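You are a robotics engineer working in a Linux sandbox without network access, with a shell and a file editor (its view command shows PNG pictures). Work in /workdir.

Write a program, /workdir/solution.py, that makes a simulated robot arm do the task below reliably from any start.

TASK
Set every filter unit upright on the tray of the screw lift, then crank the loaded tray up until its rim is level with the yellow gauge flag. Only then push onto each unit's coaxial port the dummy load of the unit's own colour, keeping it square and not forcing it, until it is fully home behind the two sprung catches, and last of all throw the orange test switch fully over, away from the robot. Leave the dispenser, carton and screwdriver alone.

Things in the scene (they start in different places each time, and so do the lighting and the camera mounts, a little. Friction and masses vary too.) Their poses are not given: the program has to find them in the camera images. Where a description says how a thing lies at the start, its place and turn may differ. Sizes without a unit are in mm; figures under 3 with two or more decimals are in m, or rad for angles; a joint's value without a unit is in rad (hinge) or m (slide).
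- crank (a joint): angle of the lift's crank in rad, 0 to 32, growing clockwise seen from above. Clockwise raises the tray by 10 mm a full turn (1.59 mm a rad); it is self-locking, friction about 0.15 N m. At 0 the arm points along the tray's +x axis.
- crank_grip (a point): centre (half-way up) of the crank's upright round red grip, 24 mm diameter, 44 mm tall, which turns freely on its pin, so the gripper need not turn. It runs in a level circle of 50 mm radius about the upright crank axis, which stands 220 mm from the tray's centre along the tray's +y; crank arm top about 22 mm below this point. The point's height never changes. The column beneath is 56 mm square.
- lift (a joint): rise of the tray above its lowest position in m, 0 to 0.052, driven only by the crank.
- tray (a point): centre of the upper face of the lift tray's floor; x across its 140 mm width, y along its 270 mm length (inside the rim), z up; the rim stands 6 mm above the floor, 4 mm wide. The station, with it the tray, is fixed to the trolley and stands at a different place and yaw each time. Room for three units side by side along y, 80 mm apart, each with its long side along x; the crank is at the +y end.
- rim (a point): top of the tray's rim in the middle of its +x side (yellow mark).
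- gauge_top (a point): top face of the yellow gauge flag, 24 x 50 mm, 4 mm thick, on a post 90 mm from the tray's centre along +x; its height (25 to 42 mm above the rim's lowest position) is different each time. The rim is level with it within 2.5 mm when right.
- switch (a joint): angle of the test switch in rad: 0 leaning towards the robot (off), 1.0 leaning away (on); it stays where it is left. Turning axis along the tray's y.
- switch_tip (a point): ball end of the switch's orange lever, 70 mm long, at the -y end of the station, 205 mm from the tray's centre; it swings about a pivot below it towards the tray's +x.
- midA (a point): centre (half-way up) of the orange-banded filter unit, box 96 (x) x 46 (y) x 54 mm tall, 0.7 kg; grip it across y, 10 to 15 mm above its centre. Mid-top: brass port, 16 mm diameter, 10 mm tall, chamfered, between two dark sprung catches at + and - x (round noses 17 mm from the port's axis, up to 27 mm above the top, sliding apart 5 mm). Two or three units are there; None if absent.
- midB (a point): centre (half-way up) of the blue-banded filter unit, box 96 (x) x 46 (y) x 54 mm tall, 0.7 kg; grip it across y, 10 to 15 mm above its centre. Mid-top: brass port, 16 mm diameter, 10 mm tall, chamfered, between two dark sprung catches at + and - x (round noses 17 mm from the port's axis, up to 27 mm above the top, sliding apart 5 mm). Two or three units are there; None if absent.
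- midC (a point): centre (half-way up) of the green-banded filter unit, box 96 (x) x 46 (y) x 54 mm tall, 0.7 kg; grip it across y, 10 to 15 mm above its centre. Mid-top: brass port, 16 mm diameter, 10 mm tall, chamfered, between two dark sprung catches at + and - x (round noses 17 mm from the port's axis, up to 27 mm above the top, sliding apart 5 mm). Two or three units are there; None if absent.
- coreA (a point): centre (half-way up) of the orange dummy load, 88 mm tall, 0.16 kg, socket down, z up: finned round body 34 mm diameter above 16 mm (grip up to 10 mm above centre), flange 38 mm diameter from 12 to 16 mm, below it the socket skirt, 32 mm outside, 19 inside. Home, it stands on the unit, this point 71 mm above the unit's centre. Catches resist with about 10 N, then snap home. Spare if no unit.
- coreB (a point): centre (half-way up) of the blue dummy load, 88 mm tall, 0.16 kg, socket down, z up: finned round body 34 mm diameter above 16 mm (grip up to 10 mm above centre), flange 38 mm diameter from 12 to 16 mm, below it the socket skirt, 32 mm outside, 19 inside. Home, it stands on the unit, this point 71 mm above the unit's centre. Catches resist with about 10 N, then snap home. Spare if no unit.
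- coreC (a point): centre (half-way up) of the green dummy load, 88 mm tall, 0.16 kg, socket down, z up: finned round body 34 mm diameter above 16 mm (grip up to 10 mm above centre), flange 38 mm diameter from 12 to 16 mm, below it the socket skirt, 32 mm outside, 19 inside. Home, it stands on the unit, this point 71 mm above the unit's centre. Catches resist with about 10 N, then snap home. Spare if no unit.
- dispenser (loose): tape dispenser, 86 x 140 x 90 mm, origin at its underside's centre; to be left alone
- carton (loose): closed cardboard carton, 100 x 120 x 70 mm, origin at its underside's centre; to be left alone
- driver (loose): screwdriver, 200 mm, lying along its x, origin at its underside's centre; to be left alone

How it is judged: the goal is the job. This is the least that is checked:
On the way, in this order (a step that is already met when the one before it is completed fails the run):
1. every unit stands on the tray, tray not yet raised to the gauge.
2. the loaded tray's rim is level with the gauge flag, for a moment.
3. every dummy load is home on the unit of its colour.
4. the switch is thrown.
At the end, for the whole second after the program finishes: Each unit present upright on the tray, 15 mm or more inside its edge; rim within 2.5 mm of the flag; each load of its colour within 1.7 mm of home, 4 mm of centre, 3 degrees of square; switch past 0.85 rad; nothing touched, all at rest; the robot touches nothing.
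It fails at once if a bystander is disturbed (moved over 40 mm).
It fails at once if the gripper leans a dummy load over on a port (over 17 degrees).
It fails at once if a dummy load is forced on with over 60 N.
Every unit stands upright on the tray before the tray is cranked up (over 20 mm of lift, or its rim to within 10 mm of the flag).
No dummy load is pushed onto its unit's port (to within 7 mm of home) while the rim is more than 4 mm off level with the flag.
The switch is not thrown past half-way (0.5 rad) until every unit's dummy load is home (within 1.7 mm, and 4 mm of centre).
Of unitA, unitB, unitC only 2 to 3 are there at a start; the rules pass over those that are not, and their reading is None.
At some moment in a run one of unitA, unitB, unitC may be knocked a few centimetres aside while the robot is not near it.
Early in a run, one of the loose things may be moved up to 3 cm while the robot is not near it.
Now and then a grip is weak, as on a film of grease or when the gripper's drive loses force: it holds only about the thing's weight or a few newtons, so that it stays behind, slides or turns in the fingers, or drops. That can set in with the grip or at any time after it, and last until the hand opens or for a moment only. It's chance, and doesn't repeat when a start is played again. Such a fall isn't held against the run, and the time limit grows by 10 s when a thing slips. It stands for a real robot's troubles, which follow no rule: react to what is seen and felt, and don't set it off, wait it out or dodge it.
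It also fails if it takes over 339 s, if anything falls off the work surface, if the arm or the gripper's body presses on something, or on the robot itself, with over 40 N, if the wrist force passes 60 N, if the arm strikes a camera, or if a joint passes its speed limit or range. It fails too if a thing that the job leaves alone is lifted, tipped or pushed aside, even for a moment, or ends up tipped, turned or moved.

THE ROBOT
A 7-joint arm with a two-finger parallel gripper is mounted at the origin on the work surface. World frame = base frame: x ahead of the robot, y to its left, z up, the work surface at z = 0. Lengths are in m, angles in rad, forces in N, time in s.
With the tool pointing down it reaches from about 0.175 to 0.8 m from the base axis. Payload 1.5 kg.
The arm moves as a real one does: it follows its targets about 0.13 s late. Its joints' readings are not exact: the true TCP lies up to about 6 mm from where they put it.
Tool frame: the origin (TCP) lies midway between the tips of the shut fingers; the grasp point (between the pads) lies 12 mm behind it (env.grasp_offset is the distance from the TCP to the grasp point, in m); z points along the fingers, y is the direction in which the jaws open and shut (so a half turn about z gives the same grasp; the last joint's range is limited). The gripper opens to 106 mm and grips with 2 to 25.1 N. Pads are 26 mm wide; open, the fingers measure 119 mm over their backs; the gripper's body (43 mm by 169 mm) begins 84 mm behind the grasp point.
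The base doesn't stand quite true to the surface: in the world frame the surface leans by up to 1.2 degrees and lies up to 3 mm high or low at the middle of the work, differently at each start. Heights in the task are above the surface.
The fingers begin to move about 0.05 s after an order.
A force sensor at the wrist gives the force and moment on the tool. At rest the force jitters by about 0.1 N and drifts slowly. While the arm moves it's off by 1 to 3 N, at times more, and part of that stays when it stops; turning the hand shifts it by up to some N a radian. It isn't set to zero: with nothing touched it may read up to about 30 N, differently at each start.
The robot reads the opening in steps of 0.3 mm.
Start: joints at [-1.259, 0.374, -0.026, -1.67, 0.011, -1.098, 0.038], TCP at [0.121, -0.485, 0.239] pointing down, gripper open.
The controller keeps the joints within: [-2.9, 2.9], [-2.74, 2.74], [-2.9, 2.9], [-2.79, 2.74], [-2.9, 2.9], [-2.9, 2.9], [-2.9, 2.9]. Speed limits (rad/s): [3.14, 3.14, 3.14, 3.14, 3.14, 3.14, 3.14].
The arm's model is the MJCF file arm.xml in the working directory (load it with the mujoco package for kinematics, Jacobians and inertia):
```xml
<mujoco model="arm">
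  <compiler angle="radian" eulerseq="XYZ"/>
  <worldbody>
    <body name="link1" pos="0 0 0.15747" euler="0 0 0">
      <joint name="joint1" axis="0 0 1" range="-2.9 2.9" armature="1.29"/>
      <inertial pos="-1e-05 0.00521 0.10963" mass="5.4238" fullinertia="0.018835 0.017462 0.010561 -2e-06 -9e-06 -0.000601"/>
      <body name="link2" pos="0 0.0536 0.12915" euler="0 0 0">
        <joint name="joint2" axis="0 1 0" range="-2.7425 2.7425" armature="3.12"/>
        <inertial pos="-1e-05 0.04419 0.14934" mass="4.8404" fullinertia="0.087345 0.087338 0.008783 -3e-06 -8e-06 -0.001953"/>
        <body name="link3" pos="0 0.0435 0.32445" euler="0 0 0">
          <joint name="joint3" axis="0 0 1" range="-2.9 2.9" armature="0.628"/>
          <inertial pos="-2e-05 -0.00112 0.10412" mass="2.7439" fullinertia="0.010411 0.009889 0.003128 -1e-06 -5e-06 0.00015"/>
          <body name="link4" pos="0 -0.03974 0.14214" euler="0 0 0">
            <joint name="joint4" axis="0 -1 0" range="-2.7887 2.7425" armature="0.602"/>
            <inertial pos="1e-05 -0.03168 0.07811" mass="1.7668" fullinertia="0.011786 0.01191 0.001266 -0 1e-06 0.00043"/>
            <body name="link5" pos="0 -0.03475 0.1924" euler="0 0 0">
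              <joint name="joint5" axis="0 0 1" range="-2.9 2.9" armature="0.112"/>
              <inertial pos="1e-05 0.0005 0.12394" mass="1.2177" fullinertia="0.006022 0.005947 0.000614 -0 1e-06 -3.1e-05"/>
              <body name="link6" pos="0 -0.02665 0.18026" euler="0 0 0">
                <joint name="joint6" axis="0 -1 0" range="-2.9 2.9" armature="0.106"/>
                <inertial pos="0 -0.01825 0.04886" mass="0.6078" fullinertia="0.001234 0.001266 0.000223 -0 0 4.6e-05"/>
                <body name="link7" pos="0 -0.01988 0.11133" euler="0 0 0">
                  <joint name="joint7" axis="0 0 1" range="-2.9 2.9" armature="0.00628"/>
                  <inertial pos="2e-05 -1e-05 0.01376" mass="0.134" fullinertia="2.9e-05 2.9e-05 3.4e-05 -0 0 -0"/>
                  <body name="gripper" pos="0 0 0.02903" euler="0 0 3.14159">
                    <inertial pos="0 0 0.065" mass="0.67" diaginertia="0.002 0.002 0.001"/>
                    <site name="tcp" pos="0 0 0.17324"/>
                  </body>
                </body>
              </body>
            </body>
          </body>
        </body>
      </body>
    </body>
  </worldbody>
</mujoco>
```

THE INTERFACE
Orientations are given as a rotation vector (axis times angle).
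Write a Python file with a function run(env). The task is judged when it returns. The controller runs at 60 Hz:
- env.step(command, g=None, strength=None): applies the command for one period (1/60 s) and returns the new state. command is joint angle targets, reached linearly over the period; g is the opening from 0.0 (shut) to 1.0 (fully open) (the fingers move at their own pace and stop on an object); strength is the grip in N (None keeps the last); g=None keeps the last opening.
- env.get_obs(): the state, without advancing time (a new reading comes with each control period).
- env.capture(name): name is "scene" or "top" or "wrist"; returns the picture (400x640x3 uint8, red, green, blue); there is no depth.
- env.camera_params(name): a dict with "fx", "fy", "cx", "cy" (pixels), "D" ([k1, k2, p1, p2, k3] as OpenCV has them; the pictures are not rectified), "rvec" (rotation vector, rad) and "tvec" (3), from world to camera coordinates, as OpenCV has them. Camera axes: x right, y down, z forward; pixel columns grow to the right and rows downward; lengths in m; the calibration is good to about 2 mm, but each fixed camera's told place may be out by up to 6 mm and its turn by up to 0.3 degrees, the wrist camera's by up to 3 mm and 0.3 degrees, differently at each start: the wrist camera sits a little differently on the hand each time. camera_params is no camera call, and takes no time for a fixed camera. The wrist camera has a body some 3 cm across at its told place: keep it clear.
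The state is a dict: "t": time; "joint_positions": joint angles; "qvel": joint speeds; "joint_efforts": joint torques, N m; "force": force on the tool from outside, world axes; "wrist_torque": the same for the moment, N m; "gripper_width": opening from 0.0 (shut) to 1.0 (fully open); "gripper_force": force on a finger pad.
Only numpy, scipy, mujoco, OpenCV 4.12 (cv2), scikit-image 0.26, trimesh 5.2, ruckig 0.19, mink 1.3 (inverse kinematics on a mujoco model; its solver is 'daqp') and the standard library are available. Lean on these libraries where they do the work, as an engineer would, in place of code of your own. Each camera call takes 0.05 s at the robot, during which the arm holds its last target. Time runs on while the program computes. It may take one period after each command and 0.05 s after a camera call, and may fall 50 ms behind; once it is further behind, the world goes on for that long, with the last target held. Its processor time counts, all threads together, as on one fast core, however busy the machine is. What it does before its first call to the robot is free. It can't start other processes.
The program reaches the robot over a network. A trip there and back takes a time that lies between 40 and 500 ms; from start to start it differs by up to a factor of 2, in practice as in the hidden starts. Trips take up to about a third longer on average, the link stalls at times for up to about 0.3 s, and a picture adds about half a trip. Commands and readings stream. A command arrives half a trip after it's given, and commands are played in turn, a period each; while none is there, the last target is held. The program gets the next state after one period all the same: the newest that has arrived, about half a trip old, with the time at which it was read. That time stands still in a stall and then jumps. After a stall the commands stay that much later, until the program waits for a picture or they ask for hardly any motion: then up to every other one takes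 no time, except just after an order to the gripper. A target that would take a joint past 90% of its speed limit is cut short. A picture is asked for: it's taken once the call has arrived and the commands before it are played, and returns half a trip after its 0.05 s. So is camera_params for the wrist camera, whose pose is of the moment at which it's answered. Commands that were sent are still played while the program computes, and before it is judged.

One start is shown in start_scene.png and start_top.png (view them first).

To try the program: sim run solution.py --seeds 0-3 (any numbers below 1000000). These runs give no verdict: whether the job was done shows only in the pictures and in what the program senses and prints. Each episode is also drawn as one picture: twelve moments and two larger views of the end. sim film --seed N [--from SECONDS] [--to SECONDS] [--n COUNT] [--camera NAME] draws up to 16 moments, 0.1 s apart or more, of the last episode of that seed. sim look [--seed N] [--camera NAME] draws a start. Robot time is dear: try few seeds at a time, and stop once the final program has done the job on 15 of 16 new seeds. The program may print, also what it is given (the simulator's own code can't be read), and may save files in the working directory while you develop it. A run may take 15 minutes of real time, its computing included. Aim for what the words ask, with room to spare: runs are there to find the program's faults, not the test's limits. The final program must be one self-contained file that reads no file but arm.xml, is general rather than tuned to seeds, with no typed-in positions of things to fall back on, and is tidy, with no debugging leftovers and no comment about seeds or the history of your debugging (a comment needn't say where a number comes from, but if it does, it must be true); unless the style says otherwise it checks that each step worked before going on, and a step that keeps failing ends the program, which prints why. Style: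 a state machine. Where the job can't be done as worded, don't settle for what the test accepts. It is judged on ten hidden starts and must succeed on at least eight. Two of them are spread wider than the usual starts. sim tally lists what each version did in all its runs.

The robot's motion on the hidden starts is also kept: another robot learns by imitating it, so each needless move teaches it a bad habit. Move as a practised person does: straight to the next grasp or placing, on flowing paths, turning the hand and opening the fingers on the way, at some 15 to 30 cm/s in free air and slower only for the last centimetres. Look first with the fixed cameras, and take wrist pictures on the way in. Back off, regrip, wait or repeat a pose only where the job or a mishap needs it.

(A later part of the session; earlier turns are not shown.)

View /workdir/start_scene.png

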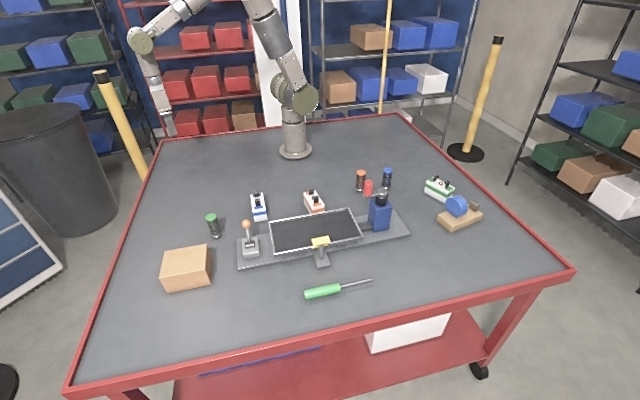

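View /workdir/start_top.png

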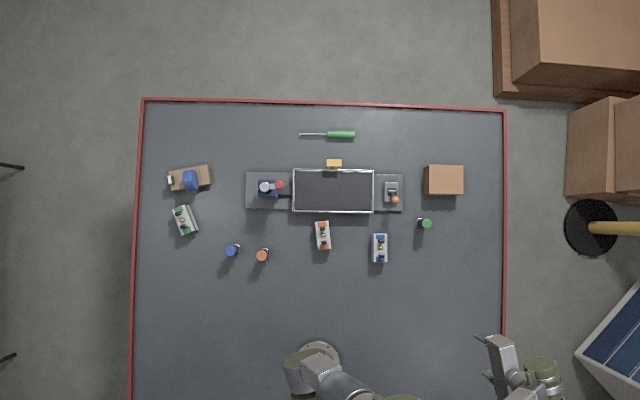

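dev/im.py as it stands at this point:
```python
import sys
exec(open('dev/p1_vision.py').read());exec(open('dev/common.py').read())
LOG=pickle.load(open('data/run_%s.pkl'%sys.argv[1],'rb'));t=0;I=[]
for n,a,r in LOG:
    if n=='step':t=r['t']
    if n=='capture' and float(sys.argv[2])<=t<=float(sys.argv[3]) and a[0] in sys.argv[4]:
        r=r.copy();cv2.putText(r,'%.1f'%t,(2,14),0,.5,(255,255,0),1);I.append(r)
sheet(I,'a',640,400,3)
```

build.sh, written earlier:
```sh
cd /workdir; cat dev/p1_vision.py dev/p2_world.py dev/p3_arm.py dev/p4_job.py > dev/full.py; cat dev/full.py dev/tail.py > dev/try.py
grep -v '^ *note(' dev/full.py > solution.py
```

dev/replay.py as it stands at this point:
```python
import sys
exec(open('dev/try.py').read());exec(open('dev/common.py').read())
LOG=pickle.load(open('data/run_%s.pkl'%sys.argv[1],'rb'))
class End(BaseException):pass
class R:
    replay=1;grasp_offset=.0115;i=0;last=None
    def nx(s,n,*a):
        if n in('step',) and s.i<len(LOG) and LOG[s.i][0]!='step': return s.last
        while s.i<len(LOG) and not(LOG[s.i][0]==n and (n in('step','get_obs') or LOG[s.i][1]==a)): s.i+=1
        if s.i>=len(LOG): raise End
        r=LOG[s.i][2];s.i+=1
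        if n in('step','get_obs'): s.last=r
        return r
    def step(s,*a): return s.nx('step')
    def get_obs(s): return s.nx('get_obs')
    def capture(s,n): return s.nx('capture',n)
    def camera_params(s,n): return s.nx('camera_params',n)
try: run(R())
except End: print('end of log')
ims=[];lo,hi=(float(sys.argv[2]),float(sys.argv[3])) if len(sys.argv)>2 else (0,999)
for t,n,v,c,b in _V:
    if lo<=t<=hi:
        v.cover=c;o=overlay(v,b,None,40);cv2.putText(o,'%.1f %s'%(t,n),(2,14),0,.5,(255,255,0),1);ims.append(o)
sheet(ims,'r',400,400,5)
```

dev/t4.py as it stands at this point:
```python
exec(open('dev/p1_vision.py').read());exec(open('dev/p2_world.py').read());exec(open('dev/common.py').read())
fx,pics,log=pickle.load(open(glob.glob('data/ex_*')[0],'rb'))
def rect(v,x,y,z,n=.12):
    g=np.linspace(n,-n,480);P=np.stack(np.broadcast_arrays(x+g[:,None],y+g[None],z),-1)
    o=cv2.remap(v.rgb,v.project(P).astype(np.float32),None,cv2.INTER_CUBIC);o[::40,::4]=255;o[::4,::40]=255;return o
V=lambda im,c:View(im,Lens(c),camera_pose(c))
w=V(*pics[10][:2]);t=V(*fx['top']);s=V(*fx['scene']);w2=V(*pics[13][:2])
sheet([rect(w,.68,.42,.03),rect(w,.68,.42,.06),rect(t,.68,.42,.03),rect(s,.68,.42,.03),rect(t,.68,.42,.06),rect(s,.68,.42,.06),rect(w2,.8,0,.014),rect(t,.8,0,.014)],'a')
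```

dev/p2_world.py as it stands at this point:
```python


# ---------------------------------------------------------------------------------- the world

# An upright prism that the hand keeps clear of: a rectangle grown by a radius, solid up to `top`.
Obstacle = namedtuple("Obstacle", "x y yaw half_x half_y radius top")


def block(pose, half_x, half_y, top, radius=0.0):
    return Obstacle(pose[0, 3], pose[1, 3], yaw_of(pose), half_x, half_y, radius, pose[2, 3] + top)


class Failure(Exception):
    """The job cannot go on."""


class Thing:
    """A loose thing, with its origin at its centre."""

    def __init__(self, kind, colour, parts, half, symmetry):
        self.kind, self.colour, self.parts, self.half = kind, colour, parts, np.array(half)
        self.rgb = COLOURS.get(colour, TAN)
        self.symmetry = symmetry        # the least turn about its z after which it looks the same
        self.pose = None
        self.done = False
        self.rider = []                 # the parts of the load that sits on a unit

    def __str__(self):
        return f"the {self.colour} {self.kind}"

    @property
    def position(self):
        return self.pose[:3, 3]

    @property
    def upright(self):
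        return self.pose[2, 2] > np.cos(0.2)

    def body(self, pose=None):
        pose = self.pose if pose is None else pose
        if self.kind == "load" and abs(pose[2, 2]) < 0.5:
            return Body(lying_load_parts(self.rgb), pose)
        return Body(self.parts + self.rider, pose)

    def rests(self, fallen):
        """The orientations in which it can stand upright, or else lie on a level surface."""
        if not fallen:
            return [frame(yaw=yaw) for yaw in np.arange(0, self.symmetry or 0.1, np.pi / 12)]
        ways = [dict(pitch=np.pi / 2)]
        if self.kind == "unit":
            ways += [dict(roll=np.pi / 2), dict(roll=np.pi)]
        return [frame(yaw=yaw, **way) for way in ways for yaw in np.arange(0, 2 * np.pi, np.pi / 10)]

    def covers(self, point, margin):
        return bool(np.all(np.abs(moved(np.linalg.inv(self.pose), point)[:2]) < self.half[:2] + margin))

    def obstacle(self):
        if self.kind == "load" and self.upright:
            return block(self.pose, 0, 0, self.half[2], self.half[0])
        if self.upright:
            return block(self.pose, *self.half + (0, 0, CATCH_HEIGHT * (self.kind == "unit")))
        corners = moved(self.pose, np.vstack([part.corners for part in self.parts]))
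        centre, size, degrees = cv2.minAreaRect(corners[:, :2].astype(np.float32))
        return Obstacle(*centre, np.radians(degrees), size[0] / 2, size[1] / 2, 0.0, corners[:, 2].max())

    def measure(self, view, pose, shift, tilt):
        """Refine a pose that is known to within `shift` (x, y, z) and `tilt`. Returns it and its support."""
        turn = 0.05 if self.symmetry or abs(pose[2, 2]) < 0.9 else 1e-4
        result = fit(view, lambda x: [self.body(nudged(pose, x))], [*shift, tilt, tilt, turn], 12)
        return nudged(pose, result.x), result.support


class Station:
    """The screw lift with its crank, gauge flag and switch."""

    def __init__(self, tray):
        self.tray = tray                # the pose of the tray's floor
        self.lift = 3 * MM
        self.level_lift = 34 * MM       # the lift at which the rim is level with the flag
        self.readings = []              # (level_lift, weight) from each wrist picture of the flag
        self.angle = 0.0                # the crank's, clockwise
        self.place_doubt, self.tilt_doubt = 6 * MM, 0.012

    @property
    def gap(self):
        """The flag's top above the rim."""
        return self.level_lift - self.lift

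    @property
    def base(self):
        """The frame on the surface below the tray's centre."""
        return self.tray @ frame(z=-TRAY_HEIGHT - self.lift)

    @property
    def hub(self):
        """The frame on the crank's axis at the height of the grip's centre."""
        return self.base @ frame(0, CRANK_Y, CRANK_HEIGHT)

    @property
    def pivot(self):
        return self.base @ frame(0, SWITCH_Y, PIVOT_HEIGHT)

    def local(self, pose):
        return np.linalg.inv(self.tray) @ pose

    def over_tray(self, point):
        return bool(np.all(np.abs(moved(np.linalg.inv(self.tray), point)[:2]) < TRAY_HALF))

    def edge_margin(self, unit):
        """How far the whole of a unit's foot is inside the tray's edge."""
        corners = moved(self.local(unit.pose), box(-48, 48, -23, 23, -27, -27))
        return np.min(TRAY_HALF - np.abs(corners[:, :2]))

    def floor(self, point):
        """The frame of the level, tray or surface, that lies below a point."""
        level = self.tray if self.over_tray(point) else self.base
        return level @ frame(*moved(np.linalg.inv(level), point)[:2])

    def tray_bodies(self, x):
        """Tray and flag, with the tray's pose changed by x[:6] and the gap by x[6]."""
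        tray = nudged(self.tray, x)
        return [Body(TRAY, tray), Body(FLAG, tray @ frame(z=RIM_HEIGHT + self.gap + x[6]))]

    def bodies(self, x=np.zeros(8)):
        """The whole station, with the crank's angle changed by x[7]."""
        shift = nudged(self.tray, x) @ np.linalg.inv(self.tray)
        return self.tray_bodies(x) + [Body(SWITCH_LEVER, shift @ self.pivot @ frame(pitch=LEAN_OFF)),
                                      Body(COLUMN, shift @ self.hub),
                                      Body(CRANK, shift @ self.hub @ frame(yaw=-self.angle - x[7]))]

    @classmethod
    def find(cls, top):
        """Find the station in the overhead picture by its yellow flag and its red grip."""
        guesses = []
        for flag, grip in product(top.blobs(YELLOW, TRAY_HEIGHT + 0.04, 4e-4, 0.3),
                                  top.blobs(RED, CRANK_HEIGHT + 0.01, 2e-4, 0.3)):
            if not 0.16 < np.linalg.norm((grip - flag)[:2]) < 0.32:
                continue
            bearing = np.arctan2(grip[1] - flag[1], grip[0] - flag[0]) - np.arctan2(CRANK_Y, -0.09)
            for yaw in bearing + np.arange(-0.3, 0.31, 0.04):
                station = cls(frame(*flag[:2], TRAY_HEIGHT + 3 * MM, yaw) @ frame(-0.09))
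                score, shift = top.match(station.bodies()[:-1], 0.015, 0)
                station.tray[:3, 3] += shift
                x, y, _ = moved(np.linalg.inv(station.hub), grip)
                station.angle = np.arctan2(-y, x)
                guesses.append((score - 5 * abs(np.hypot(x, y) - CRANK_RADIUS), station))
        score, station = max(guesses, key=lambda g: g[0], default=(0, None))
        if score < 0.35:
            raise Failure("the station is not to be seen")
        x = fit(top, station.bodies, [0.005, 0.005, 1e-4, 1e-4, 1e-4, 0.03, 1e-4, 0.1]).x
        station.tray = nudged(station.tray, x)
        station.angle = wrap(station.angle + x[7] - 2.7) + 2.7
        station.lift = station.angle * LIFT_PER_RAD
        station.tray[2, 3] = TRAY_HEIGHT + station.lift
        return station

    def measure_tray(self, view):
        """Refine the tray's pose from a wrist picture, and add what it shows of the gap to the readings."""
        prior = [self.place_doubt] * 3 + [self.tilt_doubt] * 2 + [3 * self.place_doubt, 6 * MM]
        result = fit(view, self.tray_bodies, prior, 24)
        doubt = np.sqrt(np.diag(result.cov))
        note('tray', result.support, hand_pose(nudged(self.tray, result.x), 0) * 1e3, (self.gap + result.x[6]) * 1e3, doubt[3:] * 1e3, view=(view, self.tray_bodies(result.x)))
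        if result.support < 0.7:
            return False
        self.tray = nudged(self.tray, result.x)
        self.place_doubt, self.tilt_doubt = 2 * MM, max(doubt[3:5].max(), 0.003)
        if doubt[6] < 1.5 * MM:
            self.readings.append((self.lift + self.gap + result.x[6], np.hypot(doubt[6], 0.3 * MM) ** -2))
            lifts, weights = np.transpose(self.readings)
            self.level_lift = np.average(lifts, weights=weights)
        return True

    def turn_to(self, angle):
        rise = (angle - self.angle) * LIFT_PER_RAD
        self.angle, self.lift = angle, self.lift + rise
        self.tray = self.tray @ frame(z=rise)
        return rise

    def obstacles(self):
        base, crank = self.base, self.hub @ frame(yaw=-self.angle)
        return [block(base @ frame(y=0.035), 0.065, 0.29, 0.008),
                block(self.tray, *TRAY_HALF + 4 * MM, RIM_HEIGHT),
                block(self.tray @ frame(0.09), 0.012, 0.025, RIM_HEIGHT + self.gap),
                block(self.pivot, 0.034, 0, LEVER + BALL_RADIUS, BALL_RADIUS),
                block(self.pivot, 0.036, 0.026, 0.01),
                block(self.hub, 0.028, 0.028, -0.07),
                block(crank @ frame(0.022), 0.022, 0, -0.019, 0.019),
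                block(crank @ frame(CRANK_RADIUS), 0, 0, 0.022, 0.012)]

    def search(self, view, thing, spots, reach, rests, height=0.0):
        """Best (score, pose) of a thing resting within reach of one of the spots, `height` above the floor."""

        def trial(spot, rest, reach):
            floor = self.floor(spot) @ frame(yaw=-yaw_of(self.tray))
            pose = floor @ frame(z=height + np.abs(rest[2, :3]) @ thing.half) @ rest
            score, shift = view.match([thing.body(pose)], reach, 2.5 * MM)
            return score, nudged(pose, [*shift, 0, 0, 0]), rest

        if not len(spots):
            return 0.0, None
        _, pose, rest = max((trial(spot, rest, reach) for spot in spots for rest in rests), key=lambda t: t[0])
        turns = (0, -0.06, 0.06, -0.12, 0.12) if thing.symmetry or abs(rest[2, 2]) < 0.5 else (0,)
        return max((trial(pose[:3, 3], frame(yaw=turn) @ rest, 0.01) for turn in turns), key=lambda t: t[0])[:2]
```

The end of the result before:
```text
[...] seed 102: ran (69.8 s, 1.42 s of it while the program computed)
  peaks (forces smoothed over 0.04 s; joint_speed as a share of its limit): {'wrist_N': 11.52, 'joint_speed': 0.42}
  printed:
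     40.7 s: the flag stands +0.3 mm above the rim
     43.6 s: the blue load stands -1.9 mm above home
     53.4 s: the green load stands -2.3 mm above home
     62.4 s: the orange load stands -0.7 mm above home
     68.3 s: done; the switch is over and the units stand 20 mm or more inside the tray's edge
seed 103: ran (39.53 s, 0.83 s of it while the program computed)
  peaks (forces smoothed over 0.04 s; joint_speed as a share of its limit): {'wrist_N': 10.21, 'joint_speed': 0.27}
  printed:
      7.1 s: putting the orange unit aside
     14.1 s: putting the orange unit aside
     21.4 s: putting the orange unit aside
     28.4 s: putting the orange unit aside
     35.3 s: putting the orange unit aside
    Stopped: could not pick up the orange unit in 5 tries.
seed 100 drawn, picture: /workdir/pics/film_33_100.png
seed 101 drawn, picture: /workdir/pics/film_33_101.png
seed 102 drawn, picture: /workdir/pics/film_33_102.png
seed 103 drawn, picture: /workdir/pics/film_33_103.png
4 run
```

```bash
cd /workdir && sed 's/^TRIES = 5/TRIES = 1/' dev/try.py > dev/short.py && sim run dev/short.py --seeds 101,103 | cut -c1-220
```

View /workdir/pics/film_33_101.png

```text
seed 101: ran (59.22 s, 1.45 s of it while the program computed)
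  peaks (forces smoothed over 0.04 s; joint_speed as a share of its limit): {'wrist_N': 11.7, 'joint_speed': 0.52}
  printed:
      0.0 pads [-1.06  0.06  0.26] 0.660
      4.3 confirm the blue unit 0.896 [-1.45 -4.54  1.28] [ -85.04 -317.89  -19.1  2993.94    4.88    1.16]
      4.3 grasp [ 0.55 -0.35  0.04 -0.12 -0.   -0.  ] 0.023224086
      5.5 width 45.889 24.966
      7.7 held 0.813 [   -0.63     0.21   -13.61 -3140.38     7.49     0.53]
      7.7 tray 0.975 [631.04 -34.54  47.15  25.84 -19.78 -18.35] 37.219 [1.17 1.31 0.66 0.41]
      8.6 press 4.394 4.746
      8.6 lowered 0.000 [ 0.47  0.32 -0.25]
      8.9 placed [   0.47  -54.66   26.75 3141.2    -0.24   -1.62]
     11.2 confirm the orange unit 0.987 [ 3.44 -0.54 -5.74] [-144.24  218.85  -19.03 2974.13   -1.91   -0.58]
     11.2 grasp [ 0.48  0.18  0.03 -0.14 -0.02 -0.01] 0.030508356
     12.4 width 45.889 24.968
     14.5 held 0.795 [   -0.59     0.03   -12.23 -3139.32    -2.07    -0.69]
     14.5 confirm the blue unit 0.879 [ 2.71 -0.08  1.75] [   3.21  -54.84   28.44 3138.63   -0.53   -1.02]
     14.5 tray 0.978 [633.61 -34.31  48.49  26.52 -22.12 -14.93] 38.200 [0.95 1.29 0.59 0.36]
     15.6 press 4.036 3.961
     15.6 lowered 0.000 [ 0.2  -0.14 -1.04]
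     15.8 placed [   0.17   29.86   25.95 3141.36    0.24    0.43]
     17.5 scene the orange unit 0.512 [-0.57  0.31  0.  ] [-0.36  5.52  0.  ]
     17.5 scene the blue unit 0.657 [ 0.3 -0.9  0. ] [-0.36  5.52  0.  ]
     18.0 crank 0.638 -0.056 [ 1.47  0.34 -1.  ]
     27.0 cranked True 37.840
     30.0 confirm the orange load 0.799 [ 5.41  1.06 -6.05] [-88.74 391.11 -40.5  -26.56  -1.58   0.57]
     30.0 grasp [ 0.53  0.35  0.04 -1.54 -0.01  0.02] 0.022586482
     30.9 scene the orange unit 0.571 [-19.43 -20.88   0.  ] [0.52 5.28 0.  ]
     30.9 strayed the orange unit 0.571 [-19.43 -20.88   0.  ]
     30.9 s: the orange unit seems to have been knocked aside
     30.9 scene the blue unit 0.625 [ 0.73 -0.7   0.  ] [0.52 5.28 0.  ]
     31.2 width 33.486 25.000
     33.9 held 0.866 [  -1.56   -0.03   -5.9  1543.8     2.96   14.18]
     33.9 confirm the orange unit 0.993 [1.67 3.59 0.38] [ -18.03   13.05   26.48 3002.93    0.04   -0.69]
     33.9 confirm the blue unit 0.913 [-0.05  0.46 -0.88] [   0.59  -54.4    26.46 3139.36    0.04    0.01]
     33.9 tray 0.991 [633.   -32.68  85.12  24.34 -21.6  -13.22] 0.665 [2.05 2.71 1.34 0.36]
     33.9 s: the flag stands +0.2 mm above the rim
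     36.4 press 8.180 1.970
     36.7 held 0.882 [  -2.37    0.02   -6.44 1543.72    1.32   27.62]
     36.7 pushed [-1.01 -0.1  -2.  ] proud -2.528
     36.7 s: the orange load stands -2.5 mm above home
     37.0 nudge [ 0.54 -0.02  0.11  0.03 -0.12 -0.01] [ 0.57 -0.02  0.11  0.03 -0.12 -0.01] 14.50401
     37.0 s: pushing the orange unit back from 1 mm inside the tray's edge
     41.5 press 5.796 4.731
     43.6 confirm the orange unit 0.916 [-2.65  2.53 -0.06] [  -3.14   14.54   27.58 3119.56   -0.09    0.17]
     43.6 confirm the blue unit 0.858 [-1.25 -1.    0.3 ] [   -0.82   -56.44    27.97 -3141.12     0.41     0.27]
     45.2 confirm the blue load 0.987 [ 1.91 -4.22 -4.31] [-134.69   14.49  -42.34  -24.34    0.79    0.5 ]
     45.2 grasp [ 0.5  -0.02  0.04  0.55 -0.01 -0.02] 0.021289306
     46.1 scene the orange unit 0.701 [ 1.31 -0.13  0.  ] [0.24 5.43 0.  ]
     46.1 scene the blue unit 0.600 [ 1.95 -0.64  0.  ] [0.24 5.43 0.  ]
     46.5 width 33.486 25.000
     49.2 held 0.873 [  -0.8     0.03   -5.65 -547.94    8.24   -6.53]
     49.2 confirm the orange unit 0.833 [ 1.26  1.   -0.7 ] [  -1.87   15.52   26.86 3124.04    0.03   -1.66]
     49.2 confirm the blue unit 0.977 [0.68 0.51 0.07] [   -0.12   -55.95    28.03 -3140.68    -0.48    -0.58]
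     51.7 press 5.043 1.341
     52.1 held 0.849 [  -0.9     0.03   -5.62 -548.06   11.51  -10.78]
     52.1 pushed [-1.11  0.21 -2.68] proud -2.624
     52.1 s: the blue load stands -2.6 mm above home
     54.0 scene the orange unit 0.773 [-0.18 -0.58  0.  ] [-0.42  4.79  0.  ]
     54.0 scene the blue unit 0.723 [ 1.84 -0.33  0.  ] [-0.42  4.79  0.  ]
     54.5 switch 1.000 -0.546 [-0.11 -0.79 -0.24]
     56.5 press 6.051 9.227
     57.6 lever 1.000 0.449
     57.6 scene the orange unit 0.739 [ 0.1  -0.54  0.  ] [-0.39  4.89  0.  ]
     57.6 scene the blue unit 0.718 [ 1.94 -0.31  0.  ] [-0.39  4.89  0.  ]
     57.6 s: done; the switch is over and the units stand 20 mm or more inside the tray's edge
    log 13788718
seed 103: ran (11.41 s, 0.92 s of it while the program computed)
  peaks (forces smoothed over 0.04 s; joint_speed as a share of its limit): {'wrist_N': 10.22, 'joint_speed': 0.27}
  printed:
      0.0 pads [-1.12 -0.9  -0.47] 0.463
      4.1 confirm the orange unit 0.859 [  0.16 -16.21  -3.58] [-157.61 -146.01  -23.75 2609.      2.98   -5.11]
      4.1 grasp [ 0.47 -0.22  0.04 -0.45 -0.    0.01] 0.043864682
      5.4 width 45.889 24.976
      7.2 held 0.792 [   -1.08     0.03   -12.73 -3138.92     4.08     1.32]
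      7.2 tray 0.581 [619.45 -53.41  44.18  86.71  16.39  -1.36] 27.343 [4.2  5.61 0.96 0.8 ]
      7.2 s: putting the orange unit aside
      9.8 press 3.658 1.746
      9.8 lowered 0.000 [ 0.04 -0.01 -3.45]
    Stopped: could not pick up the orange unit in 1 tries.
    log 03115144
seed 101 drawn, picture: /workdir/pics/film_35_101.png
seed 103 drawn, picture: /workdir/pics/film_35_103.png
2 run
```

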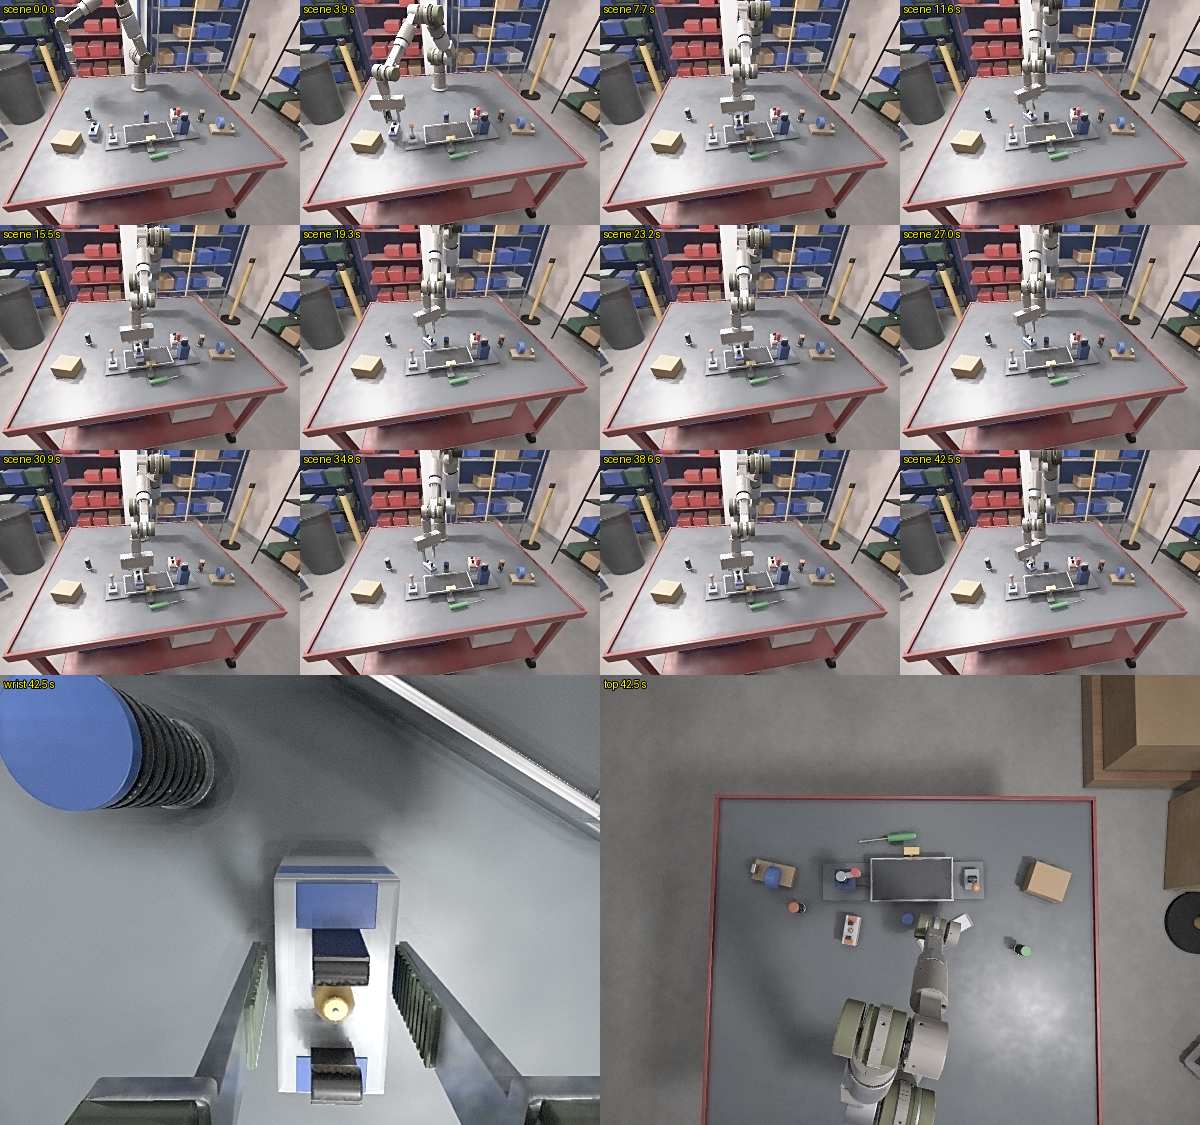

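```bash
cd /workdir && python dev/replay.py 03115144 0 9 | head -8; cat dev/common.py; python dev/im.py 03115144 7 8 wrist; ls data
```

View /workdir/pics/r.png

```bash
cd /workdir && sim film --seed 101 --from 6 --to 9 --n 4 2>&1 | tail -2
```

```text
  0.0 pads [-1.12 -0.9  -0.47] 0.463
  4.1 confirm the orange unit 0.859 [  0.16 -16.21  -3.58] [-157.61 -146.01  -23.75 2609.      2.98   -5.11]
  4.1 grasp [ 0.47 -0.22  0.04 -0.45 -0.    0.01] 0.043864682
  5.4 width 45.889 24.976
  7.2 held 0.792 [   -1.08     0.03   -12.73 -3138.92     4.08     1.32]
  7.2 tray 0.581 [619.45 -53.41  44.18  86.71  16.39  -1.36] 27.343 [4.2  5.61 0.96 0.8 ]
  7.2 s: putting the orange unit aside
  9.8 press 3.658 1.746
import pickle,glob,sys
def overlay(view,bodies,s=4,pad=20,reach=2):
    e=view.edges(bodies,reach);pr=uv=f=[]
    if e: o,f=e.peaks();pr=e.pixel;uv=pr+o[:,None]*e.normal
    allp=np.vstack([u for *_,u in view.silhouettes(bodies)])
    lo=np.clip(allp.min(0)-pad,0,[600,360]).astype(int);hi=np.clip(allp.max(0)+pad,lo+10,[640,400]).astype(int)
    if s is None: s=480/max(hi-lo)
    o=cv2.resize(view.rgb[lo[1]:hi[1],lo[0]:hi[0]],None,fx=s,fy=s,interpolation=cv2.INTER_CUBIC)
    for _,part,_,u in view.silhouettes(bodies):
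        if not part.sharp: cv2.polylines(o,[np.int32((u-lo+.5)*s)],True,(0,200,255),1)
    for a,c,k in zip(pr,uv,f):
        cv2.circle(o,tuple(np.int32((a-lo+.5)*s)),1,(0,255,0) if k and np.linalg.norm(a-c)<1 else (255,0,255),-1)
    return o
def sheet(ims,name,w=480,h=480,n=4):
    T=[]
    for im in ims:
        k=min(w/im.shape[1],h/im.shape[0])
        if k<1: im=cv2.resize(im,None,fx=k,fy=k,interpolation=cv2.INTER_AREA)
        c=np.zeros((h,w,3),np.uint8);im=im[:h,:w];c[:im.shape[0],:im.shape[1]]=im;T.append(c)
    while len(T)%n:T.append(T[0]*0)
    cv2.imwrite('pics/'+name+'.png',np.vstack([np.hstack(T[i:i+n]) for i in range(0,len(T),n)])[...,::-1])
np.set_printoptions(precision=2,suppress=True,linewidth=200)
ex_219613691.pkl
run_00237089.pkl
run_00498635.pkl
run_01966361.pkl
run_03020539.pkl
run_03115144.pkl
run_03611806.pkl
run_04297344.pkl
run_06095766.pkl
run_06684124.pkl
run_06758138.pkl
run_06823136.pkl
run_13788718.pkl
run_15117765.pkl
start_219518179.pkl
start_219518183.pkl
start_219518188.pkl
start_219518250.pkl
start_219520936.pkl
start_219521141.pkl
start_219521148.pkl
start_219521184.pkl
Traceback (most recent call last):
  File "/workdir/dev/im.py", line 8, in <module>
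    sheet(I,'a',640,400,3)
    ~~~~~^^^^^^^^^^^^^^^^^
  File "<string>", line 21, in sheet
ValueError: need at least one array to concatenate
```

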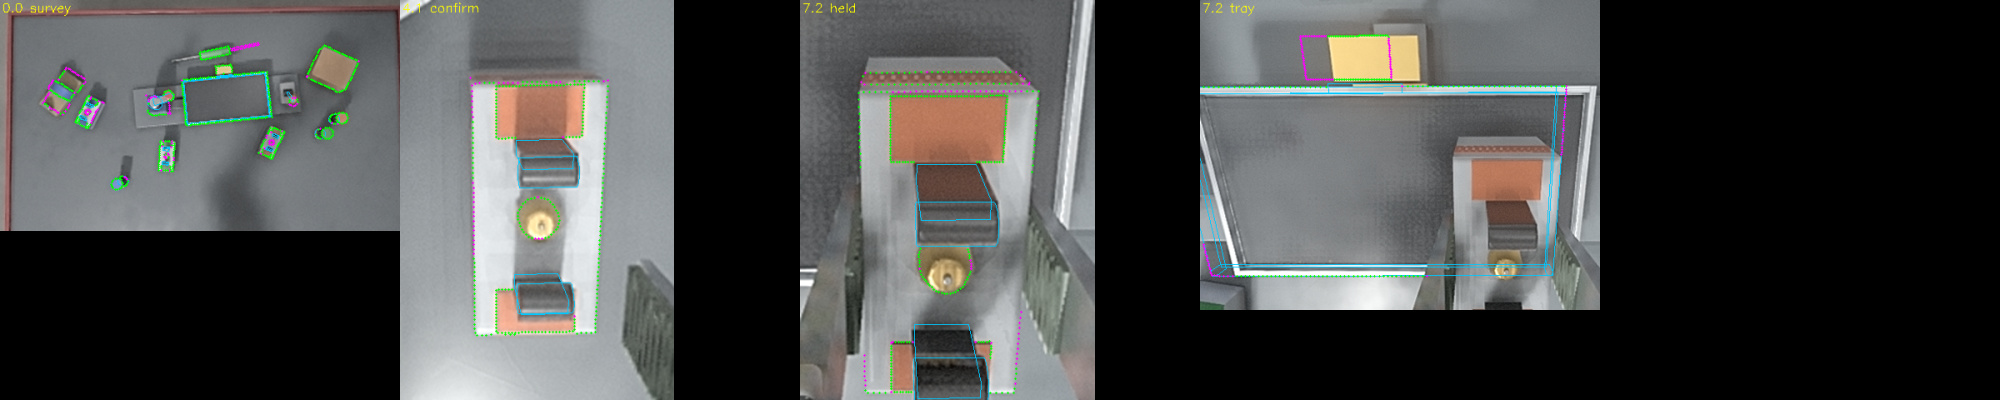

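```text
picture: /workdir/pics/part_2_101.png
```

```bash
cd /workdir && cat > dev/t9.py <<'EOF'
import sys,copy,io,contextlib,time
src=open('dev/replay.py').read().split("try: run(R())")[0]
keys=[f[9:17] for f in __import__('glob').glob('data/run_*.pkl')]
out=[]
for k in keys:
    sys.argv=['',k];G={};exec(src,G)
    S=G['Station'];o=S.measure_tray
    def m(s,v):
        out.append((k,copy.deepcopy(s.__dict__),v.rgb,v.image,v.K,v.pose,[([tuple(p) for p in b.parts],b.pose) for b in v.cover]));return o(s,v)
    S.measure_tray=m
    with contextlib.redirect_stdout(io.StringIO()):
        try:G['run'](G['R']())
        except G['End']:pass
import pickle;pickle.dump(out,open('data/trays.pk','wb'));print(len(out))
EOF
python dev/t9.py
cat > dev/t10.py <<'EOF'
import copy,time,sys
exec(open('dev/full.py').read());exec(open('dev/common.py').read())
last=[0]
def note(*a,view=None): last[0]=a[1]
rng=np.random.default_rng(1);seen=set();bad=rej=n=0;T=0
for k,d,rgb,im,K,pose,cover in pickle.load(open('data/trays.pk','rb')):
    first=k not in seen;seen.add(k)
    v=View.__new__(View);v.rgb,v.image,v.K,v.pose=rgb,im,K,pose;v.eye=pose[:3,3];v.matrix=K@np.linalg.inv(pose)[:3]
    v.cover=[Body([Part(*p) for p in ps],T_) for ps,T_ in cover]
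    R=[]
    for i in range(24 if first else 8):
        s=Station(None);s.__dict__.update(copy.deepcopy(d))
        if first:
            s.tray=nudged(s.tray,rng.uniform(-1,1,6)*[.014,.014,.005,.008,.008,.015]);s.level_lift+=rng.uniform(-2,2)*MM
        else: s.tray=nudged(s.tray,rng.uniform(-1,1,6)*[.003,.003,.002,.003,.003,.004])
        t=time.process_time();ok=s.measure_tray(v);T+=time.process_time()-t;n+=1
        R.append((ok,last[0],*s.tray[:3,3]*1e3,s.gap*1e3))
    R=np.array(R);g=R[R[:,1]>R[:,1].max()-.03];ref=np.median(g[:,2:],0);e=np.abs(R[:,2:]-ref).max(1)
    w=(R[:,0]>0)&(e>2.5);bad+=w.sum();rej+=(R[:,0]==0).sum()
    if first or w.any() or (R[:,0]==0).any(): print(k,first,'best %.2f'%R[:,1].max(),'rej',(R[:,0]==0).sum(),'wrong',w.sum(),R[w,1][:4],(R[w,2:]-ref)[:2].ravel(),'sd',g[:,2:].std(0))
print(n,'wrong',bad,'rej',rej,'ms',T/n*1e3)
EOF
python dev/t10.py
```

```text
43
03020539 True best 0.99 rej 5 wrong 1 [0.71] [-4.9  -1.03 -6.58  7.8 ] sd [0.   0.01 0.01 0.03]
03115144 True best 0.95 rej 14 wrong 0 [] [] sd [0.   0.01 0.01 0.03]
06823136 True best 1.00 rej 2 wrong 1 [0.74] [ 0.21  4.29 -5.64  4.91] sd [0.   0.   0.   0.01]
06758138 True best 0.98 rej 10 wrong 0 [] [] sd [0.01 0.01 0.02 0.04]
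01966361 True best 0.99 rej 15 wrong 0 [] [] sd [0.   0.   0.   0.02]
15117765 True best 0.98 rej 8 wrong 0 [] [] sd [0.   0.   0.01 0.02]
06095766 True best 0.99 rej 0 wrong 1 [0.75] [-0.12  5.67 -0.77  0.34] sd [0.01 0.01 0.01 0.04]
00498635 True best 0.99 rej 3 wrong 0 [] [] sd [0.01 0.02 0.02 0.06]
03611806 True best 1.00 rej 1 wrong 4 [0.74 0.75 0.75 0.75] [ 0.35  5.86 -0.29  0.57  0.33  5.85 -0.36  0.66] sd [0.01 0.01 0.02 0.06]
06684124 True best 0.94 rej 10 wrong 4 [0.76 0.72 0.75 0.87] [  0.33   4.35  -3.06  -1.38   0.56   5.57 -13.02  14.16] sd [0.01 0.01 0.01 0.03]
13788718 True best 0.98 rej 3 wrong 12 [0.9  0.9  0.9  0.89] [-0.15  1.72 -7.24  7.1  -0.15  1.73 -7.24  7.04] sd [0.   0.   0.   0.02]
00237089 True best 0.99 rej 3 wrong 0 [] [] sd [0.01 0.01 0.01 0.02]
04297344 True best 0.95 rej 3 wrong 0 [] [] sd [0.   0.   0.   0.02]
552 wrong 23 rej 77 ms 14.455843259057975
```

```bash
cd /workdir && cat > dev/e12.py <<'EOF'
exec(open('dev/ed.py').read())
rep('p2_world.py','    def measure_tray(self','    def turn_to','''    def measure_tray(self, view):
        """Refine the tray's pose from a wrist picture, and add what it shows of the gap to the readings."""
        prior = [self.place_doubt] * 3 + [self.tilt_doubt] * 2 + [3 * self.place_doubt, 6 * MM]

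        def fit_from(start):
            result = fit(view, lambda x: self.tray_bodies(start + x), prior, 24)
            return result._replace(x=start + result.x)

        # The rim's several parallel edges allow false fits at other heights, so the best of several is taken.
        results = [fit_from(np.zeros(7))] if self.readings else []
        if not results or results[0].support < 0.93:
            for rise in np.array([-8, -4, 0, 4, 8]) * MM:
                start = np.array([0, 0, rise, 0, 0, 0, 0])
                start[:3] += view.match(self.tray_bodies(start), 0.04, 2 * MM)[1]
                results.append(fit_from(start))
            results.append(fit_from(max(results, key=lambda r: r.support).x))
        result = max(results, key=lambda r: r.support)
        doubt = np.sqrt(np.diag(result.cov))
        note('tray', result.support, hand_pose(nudged(self.tray, result.x), 0) * 1e3, (self.gap + result.x[6]) * 1e3, doubt[3:] * 1e3, view=(view, self.tray_bodies(result.x)))
        if result.support < 0.75:
            return False
        self.tray = nudged(self.tray, result.x)
        self.place_doubt, self.tilt_doubt = 2 * MM, max(doubt[3:5].max(), 0.003)
        if doubt[6] < 1.5 * MM:
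            self.readings.append((self.lift + self.gap + result.x[6], np.hypot(doubt[6], 0.3 * MM) ** -2))
            lifts, weights = np.transpose(self.readings)
            self.level_lift = np.average(lifts, weights=weights)
        return True

''')
EOF
python dev/e12.py; sh dev/build.sh; python dev/t10.py
```

```text
03020539 True best 0.99 rej 0 wrong 0 [] [] sd [0.   0.01 0.01 0.03]
03115144 True best 0.95 rej 0 wrong 0 [] [] sd [0.   0.01 0.01 0.03]
06823136 True best 1.00 rej 0 wrong 0 [] [] sd [0.   0.   0.   0.01]
06758138 True best 0.98 rej 0 wrong 0 [] [] sd [0.01 0.01 0.02 0.04]
01966361 True best 0.99 rej 0 wrong 0 [] [] sd [0.   0.   0.   0.01]
15117765 True best 0.98 rej 0 wrong 0 [] [] sd [0.   0.   0.01 0.01]
06095766 True best 0.99 rej 0 wrong 0 [] [] sd [0.01 0.01 0.02 0.07]
00498635 True best 0.99 rej 0 wrong 0 [] [] sd [0.01 0.01 0.01 0.04]
03611806 True best 1.00 rej 0 wrong 0 [] [] sd [0.01 0.01 0.02 0.05]
06684124 True best 0.94 rej 0 wrong 0 [] [] sd [0.   0.   0.01 0.02]
13788718 True best 0.98 rej 0 wrong 0 [] [] sd [0.   0.   0.   0.02]
00237089 True best 0.99 rej 0 wrong 0 [] [] sd [0.   0.01 0.02 0.04]
04297344 True best 0.96 rej 0 wrong 0 [] [] sd [0.   0.   0.   0.02]
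552 wrong 0 rej 0 ms 65.81010763949286
```

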